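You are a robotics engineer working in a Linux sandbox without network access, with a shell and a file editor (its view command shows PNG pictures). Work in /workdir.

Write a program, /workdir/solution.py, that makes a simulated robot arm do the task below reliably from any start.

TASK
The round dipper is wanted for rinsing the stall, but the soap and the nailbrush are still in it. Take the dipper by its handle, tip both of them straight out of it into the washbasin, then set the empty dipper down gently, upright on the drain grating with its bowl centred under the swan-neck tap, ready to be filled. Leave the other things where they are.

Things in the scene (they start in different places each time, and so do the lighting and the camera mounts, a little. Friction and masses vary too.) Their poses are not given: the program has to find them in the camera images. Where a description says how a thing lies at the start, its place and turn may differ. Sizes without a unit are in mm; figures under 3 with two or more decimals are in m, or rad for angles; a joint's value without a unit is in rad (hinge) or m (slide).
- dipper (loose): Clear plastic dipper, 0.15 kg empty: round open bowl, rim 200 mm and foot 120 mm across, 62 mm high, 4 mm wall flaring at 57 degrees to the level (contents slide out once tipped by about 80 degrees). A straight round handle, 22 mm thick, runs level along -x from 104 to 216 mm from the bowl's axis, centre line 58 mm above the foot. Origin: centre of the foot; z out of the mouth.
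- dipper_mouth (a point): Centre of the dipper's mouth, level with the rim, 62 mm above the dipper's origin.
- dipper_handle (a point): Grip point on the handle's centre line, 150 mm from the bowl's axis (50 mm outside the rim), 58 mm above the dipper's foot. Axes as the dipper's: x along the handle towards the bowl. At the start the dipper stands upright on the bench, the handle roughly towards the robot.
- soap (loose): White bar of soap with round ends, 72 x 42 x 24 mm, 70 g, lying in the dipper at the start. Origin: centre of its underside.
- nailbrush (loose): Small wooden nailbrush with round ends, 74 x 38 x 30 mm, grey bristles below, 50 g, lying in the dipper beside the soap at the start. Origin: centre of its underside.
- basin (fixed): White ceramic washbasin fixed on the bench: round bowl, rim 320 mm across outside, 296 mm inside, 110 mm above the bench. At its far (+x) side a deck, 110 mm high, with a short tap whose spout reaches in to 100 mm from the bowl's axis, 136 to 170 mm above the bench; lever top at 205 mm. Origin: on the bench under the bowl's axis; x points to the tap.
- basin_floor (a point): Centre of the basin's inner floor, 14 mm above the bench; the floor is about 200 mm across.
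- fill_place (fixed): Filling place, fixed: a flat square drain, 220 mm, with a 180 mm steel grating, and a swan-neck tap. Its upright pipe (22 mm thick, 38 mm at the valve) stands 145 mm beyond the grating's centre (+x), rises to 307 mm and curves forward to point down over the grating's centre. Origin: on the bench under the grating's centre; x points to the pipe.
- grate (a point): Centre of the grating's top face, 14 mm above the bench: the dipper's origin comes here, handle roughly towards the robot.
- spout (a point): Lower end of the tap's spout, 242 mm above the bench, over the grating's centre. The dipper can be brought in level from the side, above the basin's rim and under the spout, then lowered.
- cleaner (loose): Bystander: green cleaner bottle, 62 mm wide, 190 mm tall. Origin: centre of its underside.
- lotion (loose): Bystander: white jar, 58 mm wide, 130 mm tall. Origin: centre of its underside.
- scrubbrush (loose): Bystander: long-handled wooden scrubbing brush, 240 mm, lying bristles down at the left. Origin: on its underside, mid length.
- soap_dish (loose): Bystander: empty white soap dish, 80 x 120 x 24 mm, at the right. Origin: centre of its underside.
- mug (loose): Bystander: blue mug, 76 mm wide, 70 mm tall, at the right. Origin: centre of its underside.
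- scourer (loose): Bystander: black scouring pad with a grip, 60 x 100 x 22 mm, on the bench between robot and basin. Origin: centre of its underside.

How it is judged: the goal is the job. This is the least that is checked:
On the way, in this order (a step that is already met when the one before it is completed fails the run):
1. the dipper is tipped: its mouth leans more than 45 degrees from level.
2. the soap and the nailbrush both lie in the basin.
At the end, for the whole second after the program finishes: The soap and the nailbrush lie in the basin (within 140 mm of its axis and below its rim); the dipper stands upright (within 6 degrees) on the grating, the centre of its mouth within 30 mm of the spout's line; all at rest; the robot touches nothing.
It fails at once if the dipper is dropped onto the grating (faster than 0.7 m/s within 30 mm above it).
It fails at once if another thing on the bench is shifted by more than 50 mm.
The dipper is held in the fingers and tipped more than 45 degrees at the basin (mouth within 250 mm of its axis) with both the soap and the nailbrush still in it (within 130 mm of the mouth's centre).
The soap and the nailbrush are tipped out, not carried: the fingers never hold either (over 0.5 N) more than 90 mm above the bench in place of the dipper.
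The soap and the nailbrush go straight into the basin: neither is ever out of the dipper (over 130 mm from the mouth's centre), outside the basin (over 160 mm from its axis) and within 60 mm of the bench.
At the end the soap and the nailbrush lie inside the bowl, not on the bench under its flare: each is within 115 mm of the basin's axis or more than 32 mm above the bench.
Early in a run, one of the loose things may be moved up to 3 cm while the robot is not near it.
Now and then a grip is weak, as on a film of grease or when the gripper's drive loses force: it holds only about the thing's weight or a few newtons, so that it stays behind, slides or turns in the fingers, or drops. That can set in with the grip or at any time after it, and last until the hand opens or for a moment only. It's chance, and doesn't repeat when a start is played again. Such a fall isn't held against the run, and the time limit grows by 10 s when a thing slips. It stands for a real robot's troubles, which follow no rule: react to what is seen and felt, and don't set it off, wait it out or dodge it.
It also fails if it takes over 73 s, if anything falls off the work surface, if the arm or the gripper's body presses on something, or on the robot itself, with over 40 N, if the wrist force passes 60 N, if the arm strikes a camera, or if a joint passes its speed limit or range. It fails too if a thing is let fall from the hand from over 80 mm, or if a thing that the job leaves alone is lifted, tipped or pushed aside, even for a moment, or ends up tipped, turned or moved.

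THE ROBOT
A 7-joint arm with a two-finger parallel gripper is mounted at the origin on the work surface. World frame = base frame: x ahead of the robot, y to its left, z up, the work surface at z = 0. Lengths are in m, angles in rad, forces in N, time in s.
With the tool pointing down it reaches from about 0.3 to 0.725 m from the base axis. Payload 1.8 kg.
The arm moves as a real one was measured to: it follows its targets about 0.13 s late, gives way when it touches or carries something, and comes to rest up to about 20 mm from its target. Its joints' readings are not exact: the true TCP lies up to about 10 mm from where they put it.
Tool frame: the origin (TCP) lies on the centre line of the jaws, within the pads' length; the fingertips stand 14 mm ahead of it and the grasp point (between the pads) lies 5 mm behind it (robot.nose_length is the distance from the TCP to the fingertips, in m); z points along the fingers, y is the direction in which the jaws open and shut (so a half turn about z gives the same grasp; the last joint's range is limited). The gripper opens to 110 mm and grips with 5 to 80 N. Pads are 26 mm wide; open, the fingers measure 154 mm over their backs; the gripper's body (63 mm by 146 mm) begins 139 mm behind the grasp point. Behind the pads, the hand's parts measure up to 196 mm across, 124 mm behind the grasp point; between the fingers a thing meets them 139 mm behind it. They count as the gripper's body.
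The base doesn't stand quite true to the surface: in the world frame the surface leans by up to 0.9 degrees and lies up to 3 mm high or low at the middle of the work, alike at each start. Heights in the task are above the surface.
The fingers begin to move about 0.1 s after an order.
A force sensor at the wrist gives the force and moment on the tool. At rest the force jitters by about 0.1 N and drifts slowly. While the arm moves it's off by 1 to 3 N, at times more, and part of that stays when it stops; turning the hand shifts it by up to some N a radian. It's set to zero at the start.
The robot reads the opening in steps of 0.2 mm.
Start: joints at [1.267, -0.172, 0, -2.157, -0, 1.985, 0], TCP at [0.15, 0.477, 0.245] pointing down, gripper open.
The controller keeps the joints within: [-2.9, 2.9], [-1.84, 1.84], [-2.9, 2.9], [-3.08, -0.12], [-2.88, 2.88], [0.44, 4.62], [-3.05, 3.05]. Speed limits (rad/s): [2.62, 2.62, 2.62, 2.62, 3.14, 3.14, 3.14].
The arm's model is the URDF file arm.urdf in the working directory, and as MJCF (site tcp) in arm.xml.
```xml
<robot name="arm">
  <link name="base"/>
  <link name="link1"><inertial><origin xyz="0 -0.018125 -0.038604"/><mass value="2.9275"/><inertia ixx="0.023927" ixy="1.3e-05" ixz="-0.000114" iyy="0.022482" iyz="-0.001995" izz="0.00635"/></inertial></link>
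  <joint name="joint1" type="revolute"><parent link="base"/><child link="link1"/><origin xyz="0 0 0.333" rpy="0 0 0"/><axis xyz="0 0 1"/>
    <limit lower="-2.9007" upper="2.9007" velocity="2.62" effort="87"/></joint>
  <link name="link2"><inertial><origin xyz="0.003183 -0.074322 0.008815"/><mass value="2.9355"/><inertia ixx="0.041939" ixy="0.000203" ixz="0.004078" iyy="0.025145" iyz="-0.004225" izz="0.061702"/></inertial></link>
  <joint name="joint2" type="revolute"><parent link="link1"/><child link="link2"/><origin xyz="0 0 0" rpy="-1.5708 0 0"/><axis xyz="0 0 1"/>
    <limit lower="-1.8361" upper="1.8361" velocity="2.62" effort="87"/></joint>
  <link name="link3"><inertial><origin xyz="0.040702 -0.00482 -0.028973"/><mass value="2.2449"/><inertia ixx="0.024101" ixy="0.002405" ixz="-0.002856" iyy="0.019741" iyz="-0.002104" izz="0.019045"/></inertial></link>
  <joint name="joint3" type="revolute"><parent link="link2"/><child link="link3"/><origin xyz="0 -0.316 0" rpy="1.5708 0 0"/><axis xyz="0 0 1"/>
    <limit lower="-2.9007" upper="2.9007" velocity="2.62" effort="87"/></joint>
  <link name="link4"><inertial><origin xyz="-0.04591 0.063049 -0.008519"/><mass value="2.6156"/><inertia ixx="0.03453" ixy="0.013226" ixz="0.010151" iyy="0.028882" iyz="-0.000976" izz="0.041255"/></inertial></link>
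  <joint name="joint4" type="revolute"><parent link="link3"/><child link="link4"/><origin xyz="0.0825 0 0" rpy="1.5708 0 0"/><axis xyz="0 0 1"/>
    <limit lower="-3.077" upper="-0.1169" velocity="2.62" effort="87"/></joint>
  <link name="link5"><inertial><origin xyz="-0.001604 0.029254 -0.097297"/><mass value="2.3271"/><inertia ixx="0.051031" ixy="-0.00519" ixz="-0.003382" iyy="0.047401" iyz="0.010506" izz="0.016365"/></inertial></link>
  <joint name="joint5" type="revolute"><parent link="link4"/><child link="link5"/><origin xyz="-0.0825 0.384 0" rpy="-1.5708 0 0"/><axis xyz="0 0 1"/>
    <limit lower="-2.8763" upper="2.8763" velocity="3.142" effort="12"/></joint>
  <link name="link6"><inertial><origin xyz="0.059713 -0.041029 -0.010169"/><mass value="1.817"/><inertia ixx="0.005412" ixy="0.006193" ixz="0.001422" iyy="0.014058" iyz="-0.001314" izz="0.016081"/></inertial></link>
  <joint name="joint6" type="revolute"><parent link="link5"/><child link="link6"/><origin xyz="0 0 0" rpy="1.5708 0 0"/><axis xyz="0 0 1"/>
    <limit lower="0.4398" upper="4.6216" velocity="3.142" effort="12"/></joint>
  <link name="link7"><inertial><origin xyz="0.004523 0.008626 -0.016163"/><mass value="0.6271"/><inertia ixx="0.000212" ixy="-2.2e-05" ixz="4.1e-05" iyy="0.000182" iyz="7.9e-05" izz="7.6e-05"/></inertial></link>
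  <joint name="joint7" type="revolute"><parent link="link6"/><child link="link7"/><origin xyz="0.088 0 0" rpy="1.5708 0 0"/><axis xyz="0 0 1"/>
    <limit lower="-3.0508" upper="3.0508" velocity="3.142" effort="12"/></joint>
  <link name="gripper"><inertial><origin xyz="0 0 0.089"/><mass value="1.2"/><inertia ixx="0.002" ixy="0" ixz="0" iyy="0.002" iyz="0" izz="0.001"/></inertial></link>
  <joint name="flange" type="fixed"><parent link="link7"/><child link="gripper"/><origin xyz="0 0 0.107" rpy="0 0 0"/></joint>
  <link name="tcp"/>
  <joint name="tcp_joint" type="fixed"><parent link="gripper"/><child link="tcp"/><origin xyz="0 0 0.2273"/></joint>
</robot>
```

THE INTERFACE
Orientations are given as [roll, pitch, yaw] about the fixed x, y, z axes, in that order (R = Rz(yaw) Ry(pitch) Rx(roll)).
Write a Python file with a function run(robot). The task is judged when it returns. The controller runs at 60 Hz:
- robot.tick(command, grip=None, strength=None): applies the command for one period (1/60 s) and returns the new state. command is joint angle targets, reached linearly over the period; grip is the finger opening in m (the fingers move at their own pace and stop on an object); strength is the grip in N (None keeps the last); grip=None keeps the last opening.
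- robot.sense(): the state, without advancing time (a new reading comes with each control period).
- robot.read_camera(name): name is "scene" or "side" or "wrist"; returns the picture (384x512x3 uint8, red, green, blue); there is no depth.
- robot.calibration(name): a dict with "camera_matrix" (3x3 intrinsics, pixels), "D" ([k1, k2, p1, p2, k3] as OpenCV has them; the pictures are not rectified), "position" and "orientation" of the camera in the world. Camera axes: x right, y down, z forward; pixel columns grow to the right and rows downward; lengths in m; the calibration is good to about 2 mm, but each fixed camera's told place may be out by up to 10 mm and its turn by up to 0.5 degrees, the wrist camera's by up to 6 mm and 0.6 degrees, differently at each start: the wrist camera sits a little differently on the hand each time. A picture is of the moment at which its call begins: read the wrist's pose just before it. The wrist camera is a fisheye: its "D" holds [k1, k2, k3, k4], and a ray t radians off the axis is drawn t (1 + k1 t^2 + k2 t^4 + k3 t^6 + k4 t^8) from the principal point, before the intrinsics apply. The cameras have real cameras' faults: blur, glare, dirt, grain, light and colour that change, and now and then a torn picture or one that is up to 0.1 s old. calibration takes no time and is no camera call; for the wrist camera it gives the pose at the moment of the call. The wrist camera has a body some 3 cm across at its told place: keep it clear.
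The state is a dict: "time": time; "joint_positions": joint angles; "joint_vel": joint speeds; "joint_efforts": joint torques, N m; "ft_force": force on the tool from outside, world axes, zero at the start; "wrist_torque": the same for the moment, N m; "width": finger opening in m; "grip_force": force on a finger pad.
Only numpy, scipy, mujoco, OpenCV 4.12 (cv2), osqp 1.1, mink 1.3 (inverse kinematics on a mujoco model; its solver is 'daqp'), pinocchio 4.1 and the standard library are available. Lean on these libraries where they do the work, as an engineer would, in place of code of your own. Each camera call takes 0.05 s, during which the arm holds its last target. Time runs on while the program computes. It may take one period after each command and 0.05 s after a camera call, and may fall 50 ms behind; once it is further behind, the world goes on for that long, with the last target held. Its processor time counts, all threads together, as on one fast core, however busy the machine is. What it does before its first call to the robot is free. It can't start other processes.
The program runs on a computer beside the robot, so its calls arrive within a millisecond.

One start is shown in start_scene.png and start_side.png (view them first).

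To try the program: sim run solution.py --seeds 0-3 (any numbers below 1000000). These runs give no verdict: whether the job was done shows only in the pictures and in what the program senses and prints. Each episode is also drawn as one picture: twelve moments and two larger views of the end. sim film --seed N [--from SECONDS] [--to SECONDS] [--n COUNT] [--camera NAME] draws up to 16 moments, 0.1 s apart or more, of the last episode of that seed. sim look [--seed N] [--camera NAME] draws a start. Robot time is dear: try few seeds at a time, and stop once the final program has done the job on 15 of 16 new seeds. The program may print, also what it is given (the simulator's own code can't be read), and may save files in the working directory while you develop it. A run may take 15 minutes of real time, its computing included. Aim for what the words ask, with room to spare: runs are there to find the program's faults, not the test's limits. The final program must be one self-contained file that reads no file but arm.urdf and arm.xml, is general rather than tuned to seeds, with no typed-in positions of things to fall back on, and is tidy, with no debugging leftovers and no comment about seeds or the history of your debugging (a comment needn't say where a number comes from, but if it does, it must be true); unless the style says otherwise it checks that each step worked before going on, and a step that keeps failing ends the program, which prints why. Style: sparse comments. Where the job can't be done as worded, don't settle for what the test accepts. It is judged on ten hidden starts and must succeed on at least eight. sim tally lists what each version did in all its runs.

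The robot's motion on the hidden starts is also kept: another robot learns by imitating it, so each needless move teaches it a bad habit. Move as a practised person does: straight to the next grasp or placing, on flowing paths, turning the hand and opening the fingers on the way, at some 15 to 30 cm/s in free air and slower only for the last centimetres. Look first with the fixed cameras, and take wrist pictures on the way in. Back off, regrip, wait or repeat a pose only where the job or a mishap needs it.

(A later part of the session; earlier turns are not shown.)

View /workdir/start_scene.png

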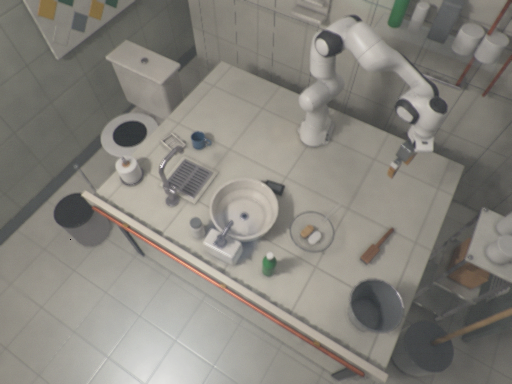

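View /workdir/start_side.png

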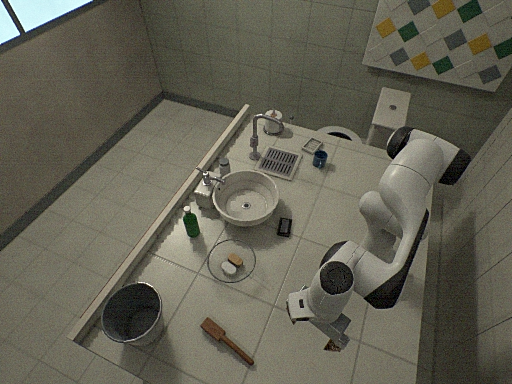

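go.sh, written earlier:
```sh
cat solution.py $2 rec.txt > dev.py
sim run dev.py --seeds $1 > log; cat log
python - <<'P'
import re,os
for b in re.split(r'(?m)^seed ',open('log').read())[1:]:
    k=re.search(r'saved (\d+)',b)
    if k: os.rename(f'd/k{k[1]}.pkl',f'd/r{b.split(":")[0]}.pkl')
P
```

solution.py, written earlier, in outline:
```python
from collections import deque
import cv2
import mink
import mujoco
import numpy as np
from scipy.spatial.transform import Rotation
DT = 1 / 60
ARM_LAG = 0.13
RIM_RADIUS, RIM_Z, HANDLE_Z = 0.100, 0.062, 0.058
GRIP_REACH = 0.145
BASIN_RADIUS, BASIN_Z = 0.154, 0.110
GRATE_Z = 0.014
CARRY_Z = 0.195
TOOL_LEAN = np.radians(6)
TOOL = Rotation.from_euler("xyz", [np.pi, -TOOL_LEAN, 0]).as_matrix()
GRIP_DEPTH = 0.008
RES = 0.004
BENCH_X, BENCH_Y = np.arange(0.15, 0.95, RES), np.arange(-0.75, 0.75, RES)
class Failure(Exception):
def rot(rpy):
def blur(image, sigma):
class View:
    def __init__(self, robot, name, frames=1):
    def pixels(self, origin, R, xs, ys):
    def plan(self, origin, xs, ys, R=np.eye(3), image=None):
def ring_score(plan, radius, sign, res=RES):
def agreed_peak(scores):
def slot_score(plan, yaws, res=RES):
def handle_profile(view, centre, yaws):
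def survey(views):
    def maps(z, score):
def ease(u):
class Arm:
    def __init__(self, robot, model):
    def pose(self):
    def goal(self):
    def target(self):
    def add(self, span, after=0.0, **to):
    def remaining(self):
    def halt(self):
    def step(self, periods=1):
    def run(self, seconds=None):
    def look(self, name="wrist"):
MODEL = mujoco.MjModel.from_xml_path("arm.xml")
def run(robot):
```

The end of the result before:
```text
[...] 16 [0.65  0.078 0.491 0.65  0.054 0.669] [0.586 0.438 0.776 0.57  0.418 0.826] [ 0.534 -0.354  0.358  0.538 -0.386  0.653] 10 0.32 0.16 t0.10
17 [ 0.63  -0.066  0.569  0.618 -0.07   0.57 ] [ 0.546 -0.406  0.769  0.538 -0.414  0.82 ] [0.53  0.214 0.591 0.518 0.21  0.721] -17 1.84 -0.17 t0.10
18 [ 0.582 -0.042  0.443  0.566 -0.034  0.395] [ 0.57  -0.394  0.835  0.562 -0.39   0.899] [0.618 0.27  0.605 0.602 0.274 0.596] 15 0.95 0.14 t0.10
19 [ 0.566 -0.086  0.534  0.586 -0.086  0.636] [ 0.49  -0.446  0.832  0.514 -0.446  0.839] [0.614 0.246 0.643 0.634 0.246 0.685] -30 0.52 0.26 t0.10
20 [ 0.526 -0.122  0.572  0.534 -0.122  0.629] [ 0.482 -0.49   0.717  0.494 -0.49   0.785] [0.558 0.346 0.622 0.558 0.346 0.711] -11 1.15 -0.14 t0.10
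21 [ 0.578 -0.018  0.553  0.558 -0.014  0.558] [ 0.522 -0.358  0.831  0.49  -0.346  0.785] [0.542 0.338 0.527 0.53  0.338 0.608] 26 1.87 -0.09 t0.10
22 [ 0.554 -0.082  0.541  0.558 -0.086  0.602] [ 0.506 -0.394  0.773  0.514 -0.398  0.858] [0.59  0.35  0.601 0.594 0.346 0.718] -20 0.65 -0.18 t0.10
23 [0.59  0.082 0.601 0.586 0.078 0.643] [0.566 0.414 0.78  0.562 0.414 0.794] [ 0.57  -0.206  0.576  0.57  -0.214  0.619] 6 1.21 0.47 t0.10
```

```bash
cd /workdir; sh go.sh 0-0; cat > show.py <<'E'
import sys,pickle,cv2,numpy as np
log,pics=pickle.load(open(f'd/r{sys.argv[1]}.pkl','rb'))
ims=[]
for i,(n,c,im,st) in enumerate(pics):
    if i<6: continue
    im=im[:,:,::-1].copy();cv2.putText(im,f'{i} {n} {st["time"]:.2f}',(5,20),0,.7,(0,0,255),2);ims.append(im)
if len(sys.argv)>2: ims=ims[int(sys.argv[2]):int(sys.argv[3])]
w=5 if len(ims)>16 else 4
while len(ims)%w: ims.append(ims[0]*0)
cv2.imwrite('v.png',np.vstack([np.hstack(ims[i:i+w]) for i in range(0,len(ims),w)]))
E
python show.py 0; ls pics; python -c "import matplotlib"
```

View /workdir/v.png

```text
seed 0: ran (20.23 s, 0.07 s of it while the program computed)
  peaks (forces smoothed over 0.04 s; joint_speed as a share of its limit): {'wrist_N': 5.05, 'joint_speed': 0.51}
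  printed:
    [0.548 0.11 ] [0.518 0.486] [ 0.528 -0.214] -0.3490658503988659
    saved 83288
seed 0 drawn, picture: /workdir/pics/film_25_0.png
1 run
film_25_0.png
look_1.png
look_2.png
look_3.png
look_4.png
look_5.png
look_6.png
look_7.png
look_8.png
Traceback (most recent call last):
  File "<string>", line 1, in <module>
    import matplotlib
ModuleNotFoundError: No module named 'matplotlib'
```

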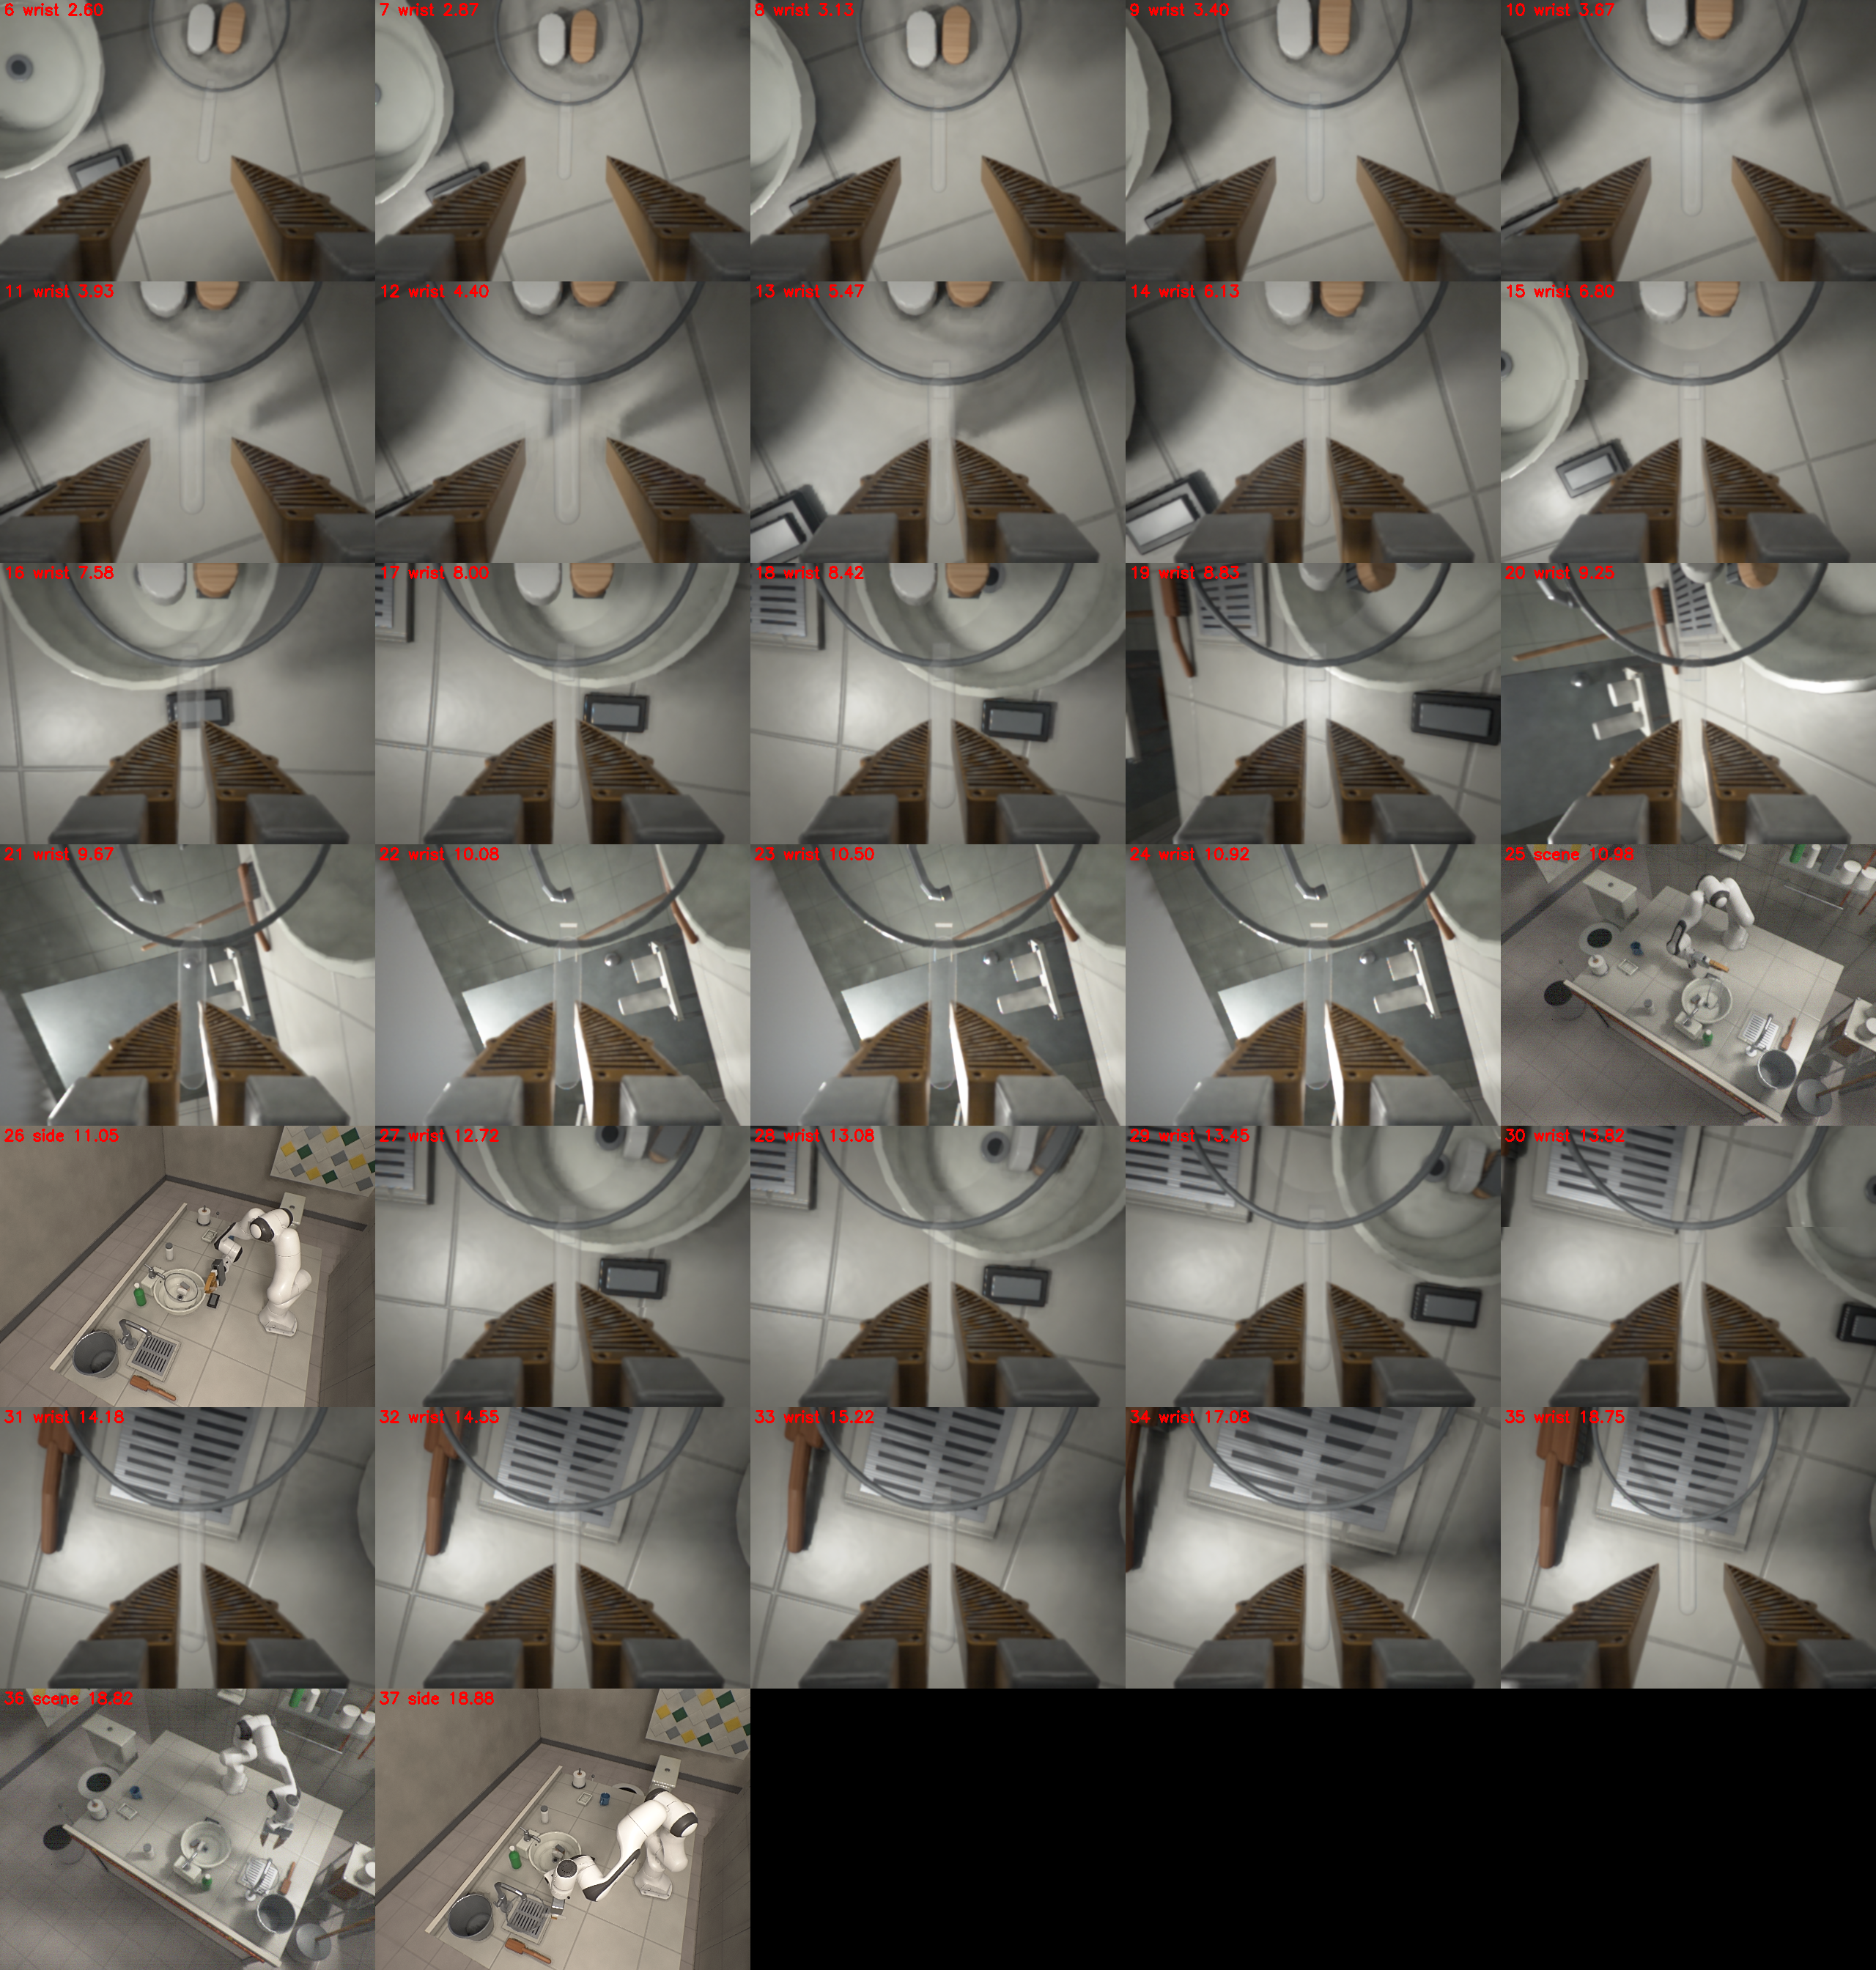

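View /workdir/pics/film_25_0.png

```bash
cd /workdir; cat > tr.py <<'E'
import sys,pickle,numpy as np,mujoco
from solution import *
np.set_printoptions(precision=3,suppress=True,linewidth=220,floatmode='fixed',sign=' ')
log,pics=pickle.load(open(f'd/r{sys.argv[1]}.pkl','rb'))
d=mujoco.MjData(MODEL)
def fk(q):
    d.qpos[:]=q;mujoco.mj_kinematics(MODEL,d);return d.site('tcp').xpos.copy(),d.site('tcp').xmat.reshape(3,3).copy()
if __name__=='__main__':
  a,b,k=float(sys.argv[2]),float(sys.argv[3]),int(sys.argv[4])
  for c,g,s in log[::k]:
    if a<=s['time']<=b:
        p,R=fk(s['joint_positions']);pc,_=fk(c);Rd=R@TOOL.T
        print('%.2f'%s['time'],p,(1000*(pc-p)).round().astype(int),Rotation.from_matrix(Rd).as_euler('xyz',degrees=True).round().astype(int),'F',s['ft_force'].round(1).tolist(),'M',(Rd.T@s['wrist_torque']).round(2).tolist(),'w%.1f g%.0f'%(s['width']*1000,s['grip_force']))
  if len(sys.argv)>5:
    for n,c,im,s in pics:
      if n=='wrist':
        p,R=fk(s['joint_positions']);print(R.T@(c['position']-p),Rotation.from_matrix(R.T@rot(c['orientation'])).as_euler('xyz',degrees=True))
E
python tr.py 0 0 30 10 1
```

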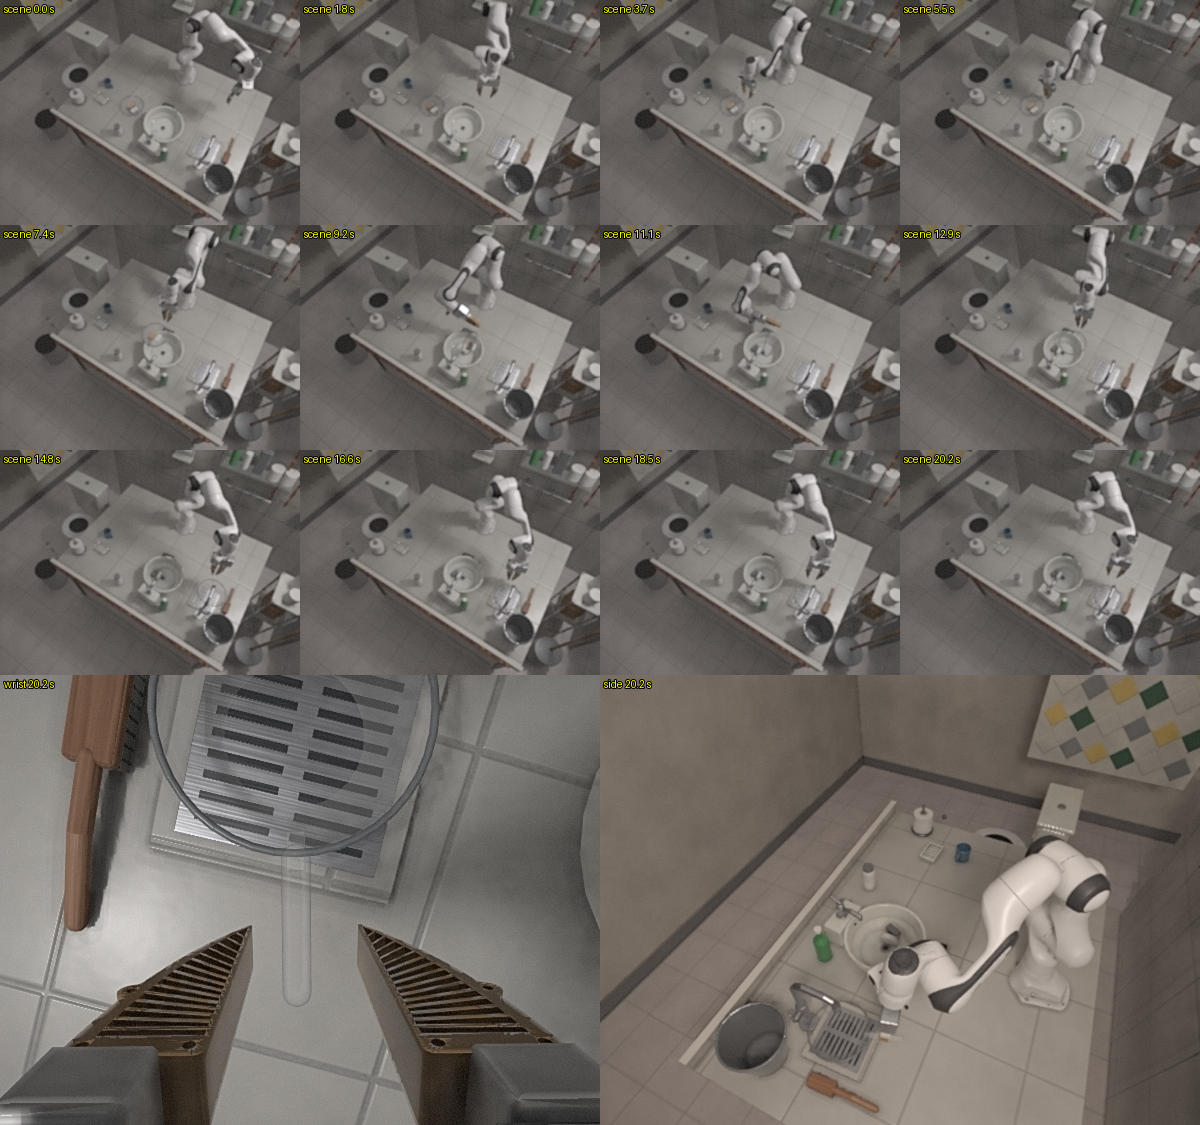

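```text
0.38 [ 0.149  0.477  0.245] [ 0  0  0] [  0   6  73] F [0.0, -0.1, -0.0] M [-0.0, 0.01, 0.01] w110.5 g0
0.55 [ 0.150  0.476  0.245] [ 1 -2  0] [  0   6  73] F [-0.3, 0.0, -0.2] M [0.02, 0.01, 0.0] w90.6 g0
0.72 [ 0.153  0.474  0.244] [  6 -10   1] [  0   6  72] F [-1.0, 0.2, 0.1] M [0.09, -0.03, 0.01] w75.5 g0
0.88 [ 0.165  0.465  0.240] [ 12 -26   5] [  0   7  70] F [-1.3, 0.8, -0.5] M [0.14, -0.12, 0.01] w75.0 g0
1.05 [ 0.187  0.441  0.239] [ 15 -43   8] [  0   7  67] F [-0.3, 1.7, -0.2] M [0.13, -0.18, 0.01] w75.0 g0
1.22 [ 0.217  0.398  0.242] [ 15 -55   5] [  0   6  61] F [1.5, 1.6, -1.0] M [0.07, -0.15, 0.01] w75.0 g0
1.38 [ 0.250  0.339  0.245] [ 13 -61  -2] [  0   6  53] F [2.0, 2.0, 0.7] M [-0.01, -0.12, 0.0] w75.0 g0
1.55 [ 0.280  0.268  0.243] [ 13 -61  -4] [  0   5  43] F [1.7, 0.5, 0.5] M [-0.04, -0.05, -0.01] w75.0 g0
1.72 [ 0.306  0.194  0.239] [ 14 -61   0] [  0   4  32] F [3.0, 0.4, -0.2] M [-0.08, -0.02, -0.03] w75.0 g0
1.88 [ 0.329  0.120  0.238] [ 13 -59   3] [  0   3  20] F [3.4, -2.2, -0.4] M [-0.07, 0.01, -0.03] w75.0 g0
2.05 [ 0.347  0.046  0.241] [ 11 -54   4] [  0   2  10] F [4.6, -2.6, 0.7] M [-0.11, 0.01, -0.04] w75.0 g0
2.22 [ 0.358 -0.022  0.243] [ 12 -44   3] [-1  0  0] F [2.2, -4.8, 0.8] M [-0.16, 0.02, -0.07] w75.0 g0
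2.38 [ 0.363 -0.078  0.245] [ 19 -34   1] [-1 -1 -8] F [1.9, -5.0, -0.3] M [-0.14, 0.15, -0.07] w75.0 g0
2.55 [ 0.371 -0.119  0.246] [ 22 -25  -5] [ -1  -1 -13] F [2.4, -4.6, 0.8] M [-0.14, 0.09, -0.07] w75.0 g0
2.77 [ 0.387 -0.153  0.235] [ 14 -10 -13] [ -1   0 -17] F [3.9, -3.8, 0.4] M [-0.11, -0.02, -0.07] w75.0 g0
2.98 [ 0.396 -0.167  0.211] [  5   1 -19] [  0   1 -19] F [3.1, -5.4, 1.0] M [-0.09, -0.01, -0.05] w75.0 g0
3.20 [ 0.400 -0.169  0.179] [ -2   3 -27] [  0   1 -20] F [3.1, -5.0, 0.1] M [-0.03, -0.08, -0.05] w75.0 g0
3.37 [ 0.397 -0.167  0.148] [ -2   3 -29] [  0   0 -20] F [3.0, -5.2, 0.5] M [-0.04, -0.0, -0.06] w75.0 g0
3.58 [ 0.392 -0.165  0.107] [  2   1 -25] [  0   0 -20] F [2.8, -4.5, 0.2] M [-0.04, 0.05, -0.05] w75.0 g0
3.80 [ 0.390 -0.165  0.074] [  4   0 -16] [  0   0 -20] F [3.0, -4.6, 0.4] M [-0.04, 0.07, -0.06] w75.0 g0
4.02 [ 0.391 -0.165  0.053] [ 4  0 -5] [  0   0 -20] F [2.7, -3.9, 0.1] M [-0.04, 0.02, -0.05] w75.0 g0
4.18 [ 0.391 -0.165  0.047] [ 4  1  2] [  0   0 -20] F [3.0, -4.7, -0.2] M [-0.04, 0.03, -0.05] w75.0 g0
4.35 [ 0.392 -0.166  0.046] [ 4  1  4] [  0   0 -20] F [3.0, -4.6, 0.3] M [-0.04, 0.03, -0.05] w75.0 g0
4.57 [ 0.392 -0.166  0.046] [ 4  2  4] [  0   0 -20] F [3.0, -4.4, 0.3] M [-0.04, 0.03, -0.05] w73.4 g0
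4.73 [ 0.392 -0.166  0.046] [ 4  2  4] [  0   0 -20] F [2.9, -4.5, 0.3] M [-0.04, 0.03, -0.04] w18.1 g71
4.90 [ 0.392 -0.166  0.046] [ 4  2  4] [  0   0 -20] F [2.9, -4.3, 0.3] M [-0.03, 0.03, -0.05] w18.1 g70
5.07 [ 0.392 -0.166  0.046] [ 4  2  4] [  0   0 -20] F [2.9, -4.4, 0.3] M [-0.02, 0.03, -0.04] w18.1 g70
5.23 [ 0.392 -0.166  0.046] [ 4  2  4] [  0   0 -20] F [2.9, -4.4, 0.4] M [-0.04, 0.03, -0.05] w18.1 g70
5.40 [ 0.392 -0.166  0.046] [ 4  2  4] [  0   0 -20] F [2.9, -4.3, 0.2] M [-0.04, 0.02, -0.06] w18.1 g70
5.62 [ 0.392 -0.166  0.046] [ 4  2  6] [  0   0 -20] F [2.9, -4.4, 0.5] M [-0.04, 0.02, -0.07] w18.1 g70
5.78 [ 0.392 -0.166  0.047] [  4   3  18] [  0   0 -20] F [2.4, -4.4, -0.7] M [-0.04, 0.25, -0.05] w18.1 g70
5.95 [ 0.393 -0.166  0.053] [  3   5  42] [  0   0 -20] F [3.9, -4.6, -3.0] M [-0.09, 0.28, -0.06] w18.1 g70
6.12 [ 0.392 -0.165  0.078] [  3   6  61] [  0   1 -20] F [2.6, -4.2, -4.7] M [-0.06, 0.65, -0.06] w18.1 g70
6.33 [ 0.393 -0.164  0.137] [-1  7 54] [  0   1 -20] F [2.4, -5.3, -1.8] M [-0.06, 0.48, -0.08] w18.1 g70
6.50 [ 0.390 -0.162  0.181] [-2 10 31] [  0   0 -20] F [2.0, -5.1, -1.4] M [-0.12, 0.47, -0.06] w18.1 g70
6.67 [ 0.386 -0.155  0.204] [-1 19 12] [  0  -1 -19] F [2.8, -5.2, -1.6] M [-0.22, 0.6, -0.1] w18.1 g70
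6.88 [ 0.385 -0.130  0.207] [-4 35  7] [  0   0 -16] F [3.7, -4.9, -1.0] M [-0.12, 0.48, -0.06] w18.1 g70
7.05 [ 0.384 -0.094  0.200] [-8 45 12] [  0   1 -12] F [3.4, -5.9, -2.3] M [-0.27, 0.48, -0.09] w18.1 g70
7.22 [ 0.380 -0.045  0.198] [-9 44 15] [ 1  1 -8] F [3.0, -3.2, -3.1] M [-0.13, 0.51, -0.07] w18.1 g70
7.38 [ 0.375  0.008  0.200] [-6 36 11] [ 1  0 -3] F [2.9, -2.7, -2.1] M [-0.05, 0.56, -0.05] w18.1 g70
7.55 [ 0.369  0.054  0.200] [  1  25  11] [ 1  0  1] F [4.7, -1.9, -2.3] M [0.04, 0.41, -0.03] w18.1 g70
7.77 [ 0.361  0.094  0.201] [ 14  15  12] [ 1  0  6] F [2.3, -1.7, -2.7] M [0.02, 0.68, -0.02] w18.1 g70
7.93 [ 0.360  0.111  0.203] [ 21   7  11] [ 1  0  8] F [2.2, -0.7, -2.2] M [0.07, 0.71, -0.0] w18.1 g70
8.15 [ 0.368  0.116  0.204] [ 18   3   9] [ 2  0  8] F [2.2, -2.3, -2.3] M [-0.21, 0.61, -0.09] w18.1 g70
8.32 [ 0.372  0.122  0.203] [17 -3 11] [ 6  1  8] F [2.4, -1.8, -2.3] M [-0.3, 0.63, -0.09] w18.1 g70
8.53 [ 0.377  0.119  0.203] [ 13   0  14] [ 15   2   8] F [3.4, -2.3, -2.7] M [-1.2, 0.38, -0.31] w18.1 g70
8.70 [ 0.375  0.118  0.207] [ 16   1  14] [ 25   4   8] F [3.0, -3.4, -2.1] M [-1.54, 0.36, -0.38] w18.1 g70
8.92 [ 0.375  0.118  0.214] [ 19   2  11] [ 40   6   8] F [2.6, -3.3, -1.6] M [-2.14, 0.17, -0.4] w18.1 g70
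9.08 [ 0.378  0.120  0.218] [ 19   0  10] [ 52   8   8] F [2.2, -3.6, -1.6] M [-2.58, -0.07, -0.61] w18.1 g70
9.25 [ 0.382  0.121  0.220] [17 -2 12] [ 65  10   8] F [3.3, -3.5, -2.3] M [-2.94, -0.35, -0.65] w18.1 g70
9.47 [ 0.387  0.120  0.219] [11 -2 18] [ 80  13   8] F [3.2, -4.2, -2.5] M [-2.98, -0.71, -0.61] w18.1 g70
9.63 [ 0.388  0.120  0.224] [ 8 -1 19] [ 91  14   8] F [3.8, -3.9, -2.3] M [-2.82, -0.84, -0.51] w18.1 g70
9.85 [ 0.388  0.121  0.228] [ 6 -1 18] [ 100   16    8] F [2.8, -3.4, -2.2] M [-2.76, -1.01, -0.5] w18.1 g70
10.02 [ 0.387  0.123  0.232] [ 4 -1 16] [ 104   16    8] F [2.5, -2.8, -2.9] M [-2.69, -1.03, -0.48] w18.1 g70
10.23 [ 0.386  0.124  0.234] [ 3 -1 14] [ 105   17    9] F [2.7, -3.0, -2.3] M [-2.65, -1.09, -0.48] w18.1 g70
10.40 [ 0.386  0.124  0.235] [  1   0  14] [ 105   17    9] F [2.9, -3.3, -1.9] M [-2.63, -1.05, -0.49] w18.1 g70
10.62 [ 0.385  0.125  0.235] [  0   1  14] [ 105   17    9] F [3.1, -3.5, -1.9] M [-2.62, -1.09, -0.48] w18.1 g70
10.78 [ 0.384  0.125  0.235] [  0   1  14] [ 106   17    9] F [2.8, -3.5, -2.0] M [-2.63, -1.09, -0.48] w18.1 g70
11.05 [ 0.383  0.126  0.234] [  0   1  14] [ 106   17    9] F [3.2, -3.2, -2.1] M [-2.62, -1.12, -0.48] w18.1 g70
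11.27 [ 0.383  0.126  0.234] [-1  2 13] [ 106   17    9] F [2.9, -3.2, -2.3] M [-2.65, -1.12, -0.49] w18.1 g70
11.43 [ 0.384  0.126  0.235] [-4  3 11] [ 105   17    9] F [2.6, -3.2, -3.0] M [-2.66, -1.01, -0.49] w18.1 g70
11.60 [ 0.388  0.124  0.231] [-11   6  11] [ 101   16    8] F [2.5, -3.2, -2.7] M [-2.72, -1.06, -0.5] w18.1 g70
11.77 [ 0.385  0.122  0.223] [-14   9  10] [ 91  14   8] F [2.5, -4.5, -2.8] M [-2.86, -0.84, -0.53] w18.1 g70
11.93 [ 0.383  0.122  0.216] [-19   9   5] [ 76  13   9] F [4.7, -5.4, -1.9] M [-2.79, -0.71, -0.51] w18.1 g70
12.10 [ 0.380  0.125  0.208] [-19   3   2] [ 57  11   9] F [4.0, -4.0, -1.6] M [-2.42, -0.51, -0.45] w18.1 g70
12.27 [ 0.376  0.126  0.203] [-11  -3   2] [ 38   9   9] F [3.6, -2.3, -0.7] M [-1.8, -0.23, -0.33] w18.1 g70
12.43 [ 0.371  0.125  0.201] [-4 -4  1] [ 22   5   9] F [2.7, -1.5, 0.3] M [-1.07, 0.05, -0.22] w18.1 g70
12.60 [ 0.366  0.124  0.200] [ 4 -2  2] [ 10   2   9] F [2.6, -1.1, -0.2] M [-0.53, 0.32, -0.13] w18.1 g70
12.82 [ 0.364  0.130  0.197] [ 10   9   6] [ 3  0  9] F [2.5, -2.5, -1.9] M [-0.17, 0.42, -0.07] w18.1 g70
12.98 [ 0.364  0.143  0.198] [ 15  24   6] [ 1 -1 10] F [2.6, -3.8, -1.0] M [-0.22, 0.5, -0.08] w18.1 g70
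13.20 [ 0.367  0.179  0.200] [ 18  44   1] [ 1 -1 10] F [2.5, -3.9, -0.5] M [-0.3, 0.53, -0.1] w18.1 g70
13.37 [ 0.370  0.224  0.200] [19 54 -4] [ 1 -1 12] F [3.1, -2.9, -1.6] M [-0.19, 0.47, -0.07] w18.1 g70
13.58 [ 0.374  0.294  0.194] [17 52 -4] [  0   0  13] F [2.8, -2.4, -1.3] M [-0.08, 0.42, -0.05] w18.1 g70
13.75 [ 0.376  0.346  0.187] [ 16  46   0] [  0   0  15] F [2.5, -1.4, -1.0] M [0.01, 0.41, -0.03] w18.1 g70
13.97 [ 0.381  0.403  0.180] [ 12  29   7] [  0   0  16] F [2.1, -1.4, -0.4] M [0.09, 0.38, -0.0] w18.1 g70
14.13 [ 0.383  0.432  0.178] [  9  14  12] [  0   0  17] F [2.6, -1.0, -1.6] M [0.09, 0.38, -0.0] w18.1 g70
14.35 [ 0.384  0.447  0.181] [  6   2  12] [  0   0  17] F [2.9, -1.4, -1.4] M [0.05, 0.38, -0.02] w18.1 g70
14.52 [ 0.385  0.448  0.184] [ 3 -1 11] [  0   0  17] F [2.7, -1.9, -1.0] M [-0.01, 0.41, -0.03] w18.1 g70
14.73 [ 0.385  0.448  0.184] [ 2 -3 11] [  0   0  17] F [2.8, -2.1, -1.3] M [-0.04, 0.4, -0.04] w18.1 g70
14.90 [ 0.384  0.448  0.184] [ 0 -4  2] [  0   0  17] F [2.7, -2.0, -1.0] M [-0.01, 0.35, -0.02] w18.1 g70
15.07 [ 0.382  0.444  0.178] [  2  -1 -13] [  0   1  17] F [2.7, -1.7, 0.0] M [-0.03, 0.37, -0.04] w18.1 g70
15.28 [ 0.379  0.441  0.152] [  4   2 -23] [  0   0  17] F [2.8, -1.8, -1.1] M [0.0, 0.37, -0.03] w18.1 g70
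15.45 [ 0.377  0.440  0.122] [  7   4 -19] [  0   0  17] F [3.1, -1.6, -0.7] M [-0.05, 0.45, -0.04] w18.1 g70
15.62 [ 0.376  0.441  0.094] [ 9  5 -5] [  0   0  17] F [3.8, -2.3, -1.7] M [-0.03, 0.45, -0.05] w18.1 g70
15.78 [ 0.377  0.443  0.079] [ 9  4  8] [  0   0  17] F [3.1, -1.6, -2.3] M [-0.01, 0.42, -0.03] w18.1 g70
15.95 [ 0.379  0.444  0.078] [  9   3  10] [  0   0  17] F [2.7, -1.8, -1.4] M [-0.03, 0.39, -0.04] w18.1 g70
16.12 [ 0.380  0.444  0.078] [ 8  2  9] [  0   0  17] F [2.8, -2.0, -1.1] M [-0.04, 0.41, -0.03] w18.1 g70
16.28 [ 0.380  0.444  0.078] [ 7  2  5] [  0   0  17] F [2.5, -2.1, -1.3] M [-0.04, 0.42, -0.02] w18.1 g70
16.45 [ 0.381  0.444  0.078] [ 6  2 -2] [  0   0  17] F [2.5, -2.1, -0.9] M [-0.04, 0.41, -0.03] w18.1 g70
16.62 [ 0.381  0.443  0.073] [ 6  2 -6] [  0   0  17] F [2.5, -2.3, -0.8] M [-0.05, 0.4, -0.04] w18.1 g70
16.78 [ 0.381  0.444  0.065] [ 5  2 -6] [  0   0  17] F [2.2, -2.4, 0.9] M [-0.05, 0.13, -0.07] w18.1 g70
16.95 [ 0.383  0.445  0.060] [ 4  0 -5] [ 0 -1 17] F [2.2, -3.1, 2.6] M [-0.0, -0.05, -0.07] w18.1 g70
17.17 [ 0.384  0.447  0.060] [ 2 -1 -4] [ 0 -1 17] F [2.0, -2.8, 3.5] M [-0.01, -0.04, -0.08] w18.1 g70
17.33 [ 0.383  0.446  0.059] [ 3 -1 -4] [ 0 -1 17] F [2.7, -2.1, 0.5] M [-0.1, 0.17, -0.04] w44.1 g0
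17.50 [ 0.383  0.445  0.056] [ 4  0 -1] [ 0 -1 17] F [2.6, -2.1, 0.3] M [-0.06, 0.16, -0.04] w59.5 g0
17.67 [ 0.382  0.445  0.055] [ 4  0  0] [  0   0  17] F [2.5, -2.2, 0.4] M [-0.06, 0.17, -0.03] w59.9 g0
17.83 [ 0.382  0.445  0.055] [ 4  0  1] [  0   0  17] F [2.5, -2.0, 0.2] M [-0.08, 0.17, -0.04] w59.9 g0
18.00 [ 0.382  0.445  0.055] [  4   0  13] [  0   0  17] F [2.5, -2.0, 0.3] M [-0.08, 0.18, -0.02] w59.9 g0
18.17 [ 0.384  0.447  0.061] [ 3 -2 35] [ 0 -1 17] F [2.6, -2.2, -1.4] M [-0.03, 0.19, -0.04] w59.9 g0
18.33 [ 0.388  0.448  0.086] [ 0 -4 44] [ 0 -1 17] F [3.1, -2.0, 0.3] M [-0.03, 0.18, -0.04] w59.9 g0
18.50 [ 0.391  0.448  0.123] [-3 -4 31] [ 0 -1 17] F [2.4, -2.2, 0.6] M [-0.03, 0.15, -0.04] w59.9 g0
18.67 [ 0.392  0.446  0.152] [-4 -2 11] [ 0 -2 16] F [2.8, -2.4, 1.4] M [-0.07, 0.15, -0.03] w59.9 g0
[ 0.075 -0.001 -0.206] [-12.980   0.033  90.004]
[ 0.075 -0.001 -0.206] [-12.980   0.033  90.004]
[ 0.075 -0.001 -0.206] [-12.980   0.033  90.004]
[ 0.075 -0.001 -0.206] [-12.980   0.033  90.004]
[ 0.075 -0.001 -0.206] [-12.980   0.033  90.004]
[ 0.075 -0.001 -0.206] [-12.980   0.033  90.003]
[ 0.075 -0.001 -0.206] [-12.980   0.033  90.004]
[ 0.075 -0.001 -0.206] [-12.980   0.033  90.003]
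[ 0.075 -0.001 -0.206] [-12.980   0.033  90.004]
[ 0.075 -0.001 -0.206] [-12.980   0.033  90.004]
[ 0.075 -0.001 -0.206] [-12.980   0.033  90.004]
[ 0.075 -0.001 -0.206] [-12.980   0.033  90.004]
[ 0.075 -0.001 -0.206] [-12.980   0.033  90.004]
[ 0.075 -0.001 -0.206] [-12.980   0.033  90.004]
[ 0.075 -0.001 -0.206] [-12.980   0.034  90.003]
[ 0.075 -0.001 -0.206] [-12.980   0.033  90.004]
[ 0.075 -0.001 -0.206] [-12.980   0.034  90.004]
[ 0.075 -0.001 -0.206] [-12.980   0.034  90.004]
[ 0.075 -0.001 -0.206] [-12.980   0.033  90.004]
[ 0.075 -0.001 -0.206] [-12.980   0.033  90.004]
[ 0.075 -0.001 -0.206] [-12.980   0.033  90.004]
[ 0.075 -0.001 -0.206] [-12.980   0.033  90.004]
[ 0.075 -0.001 -0.206] [-12.980   0.034  90.003]
[ 0.075 -0.001 -0.206] [-12.980   0.033  90.004]
[ 0.075 -0.001 -0.206] [-12.980   0.033  90.003]
[ 0.075 -0.001 -0.206] [-12.980   0.033  90.003]
[ 0.075 -0.001 -0.206] [-12.980   0.033  90.004]
[ 0.075 -0.001 -0.206] [-12.980   0.033  90.004]
```

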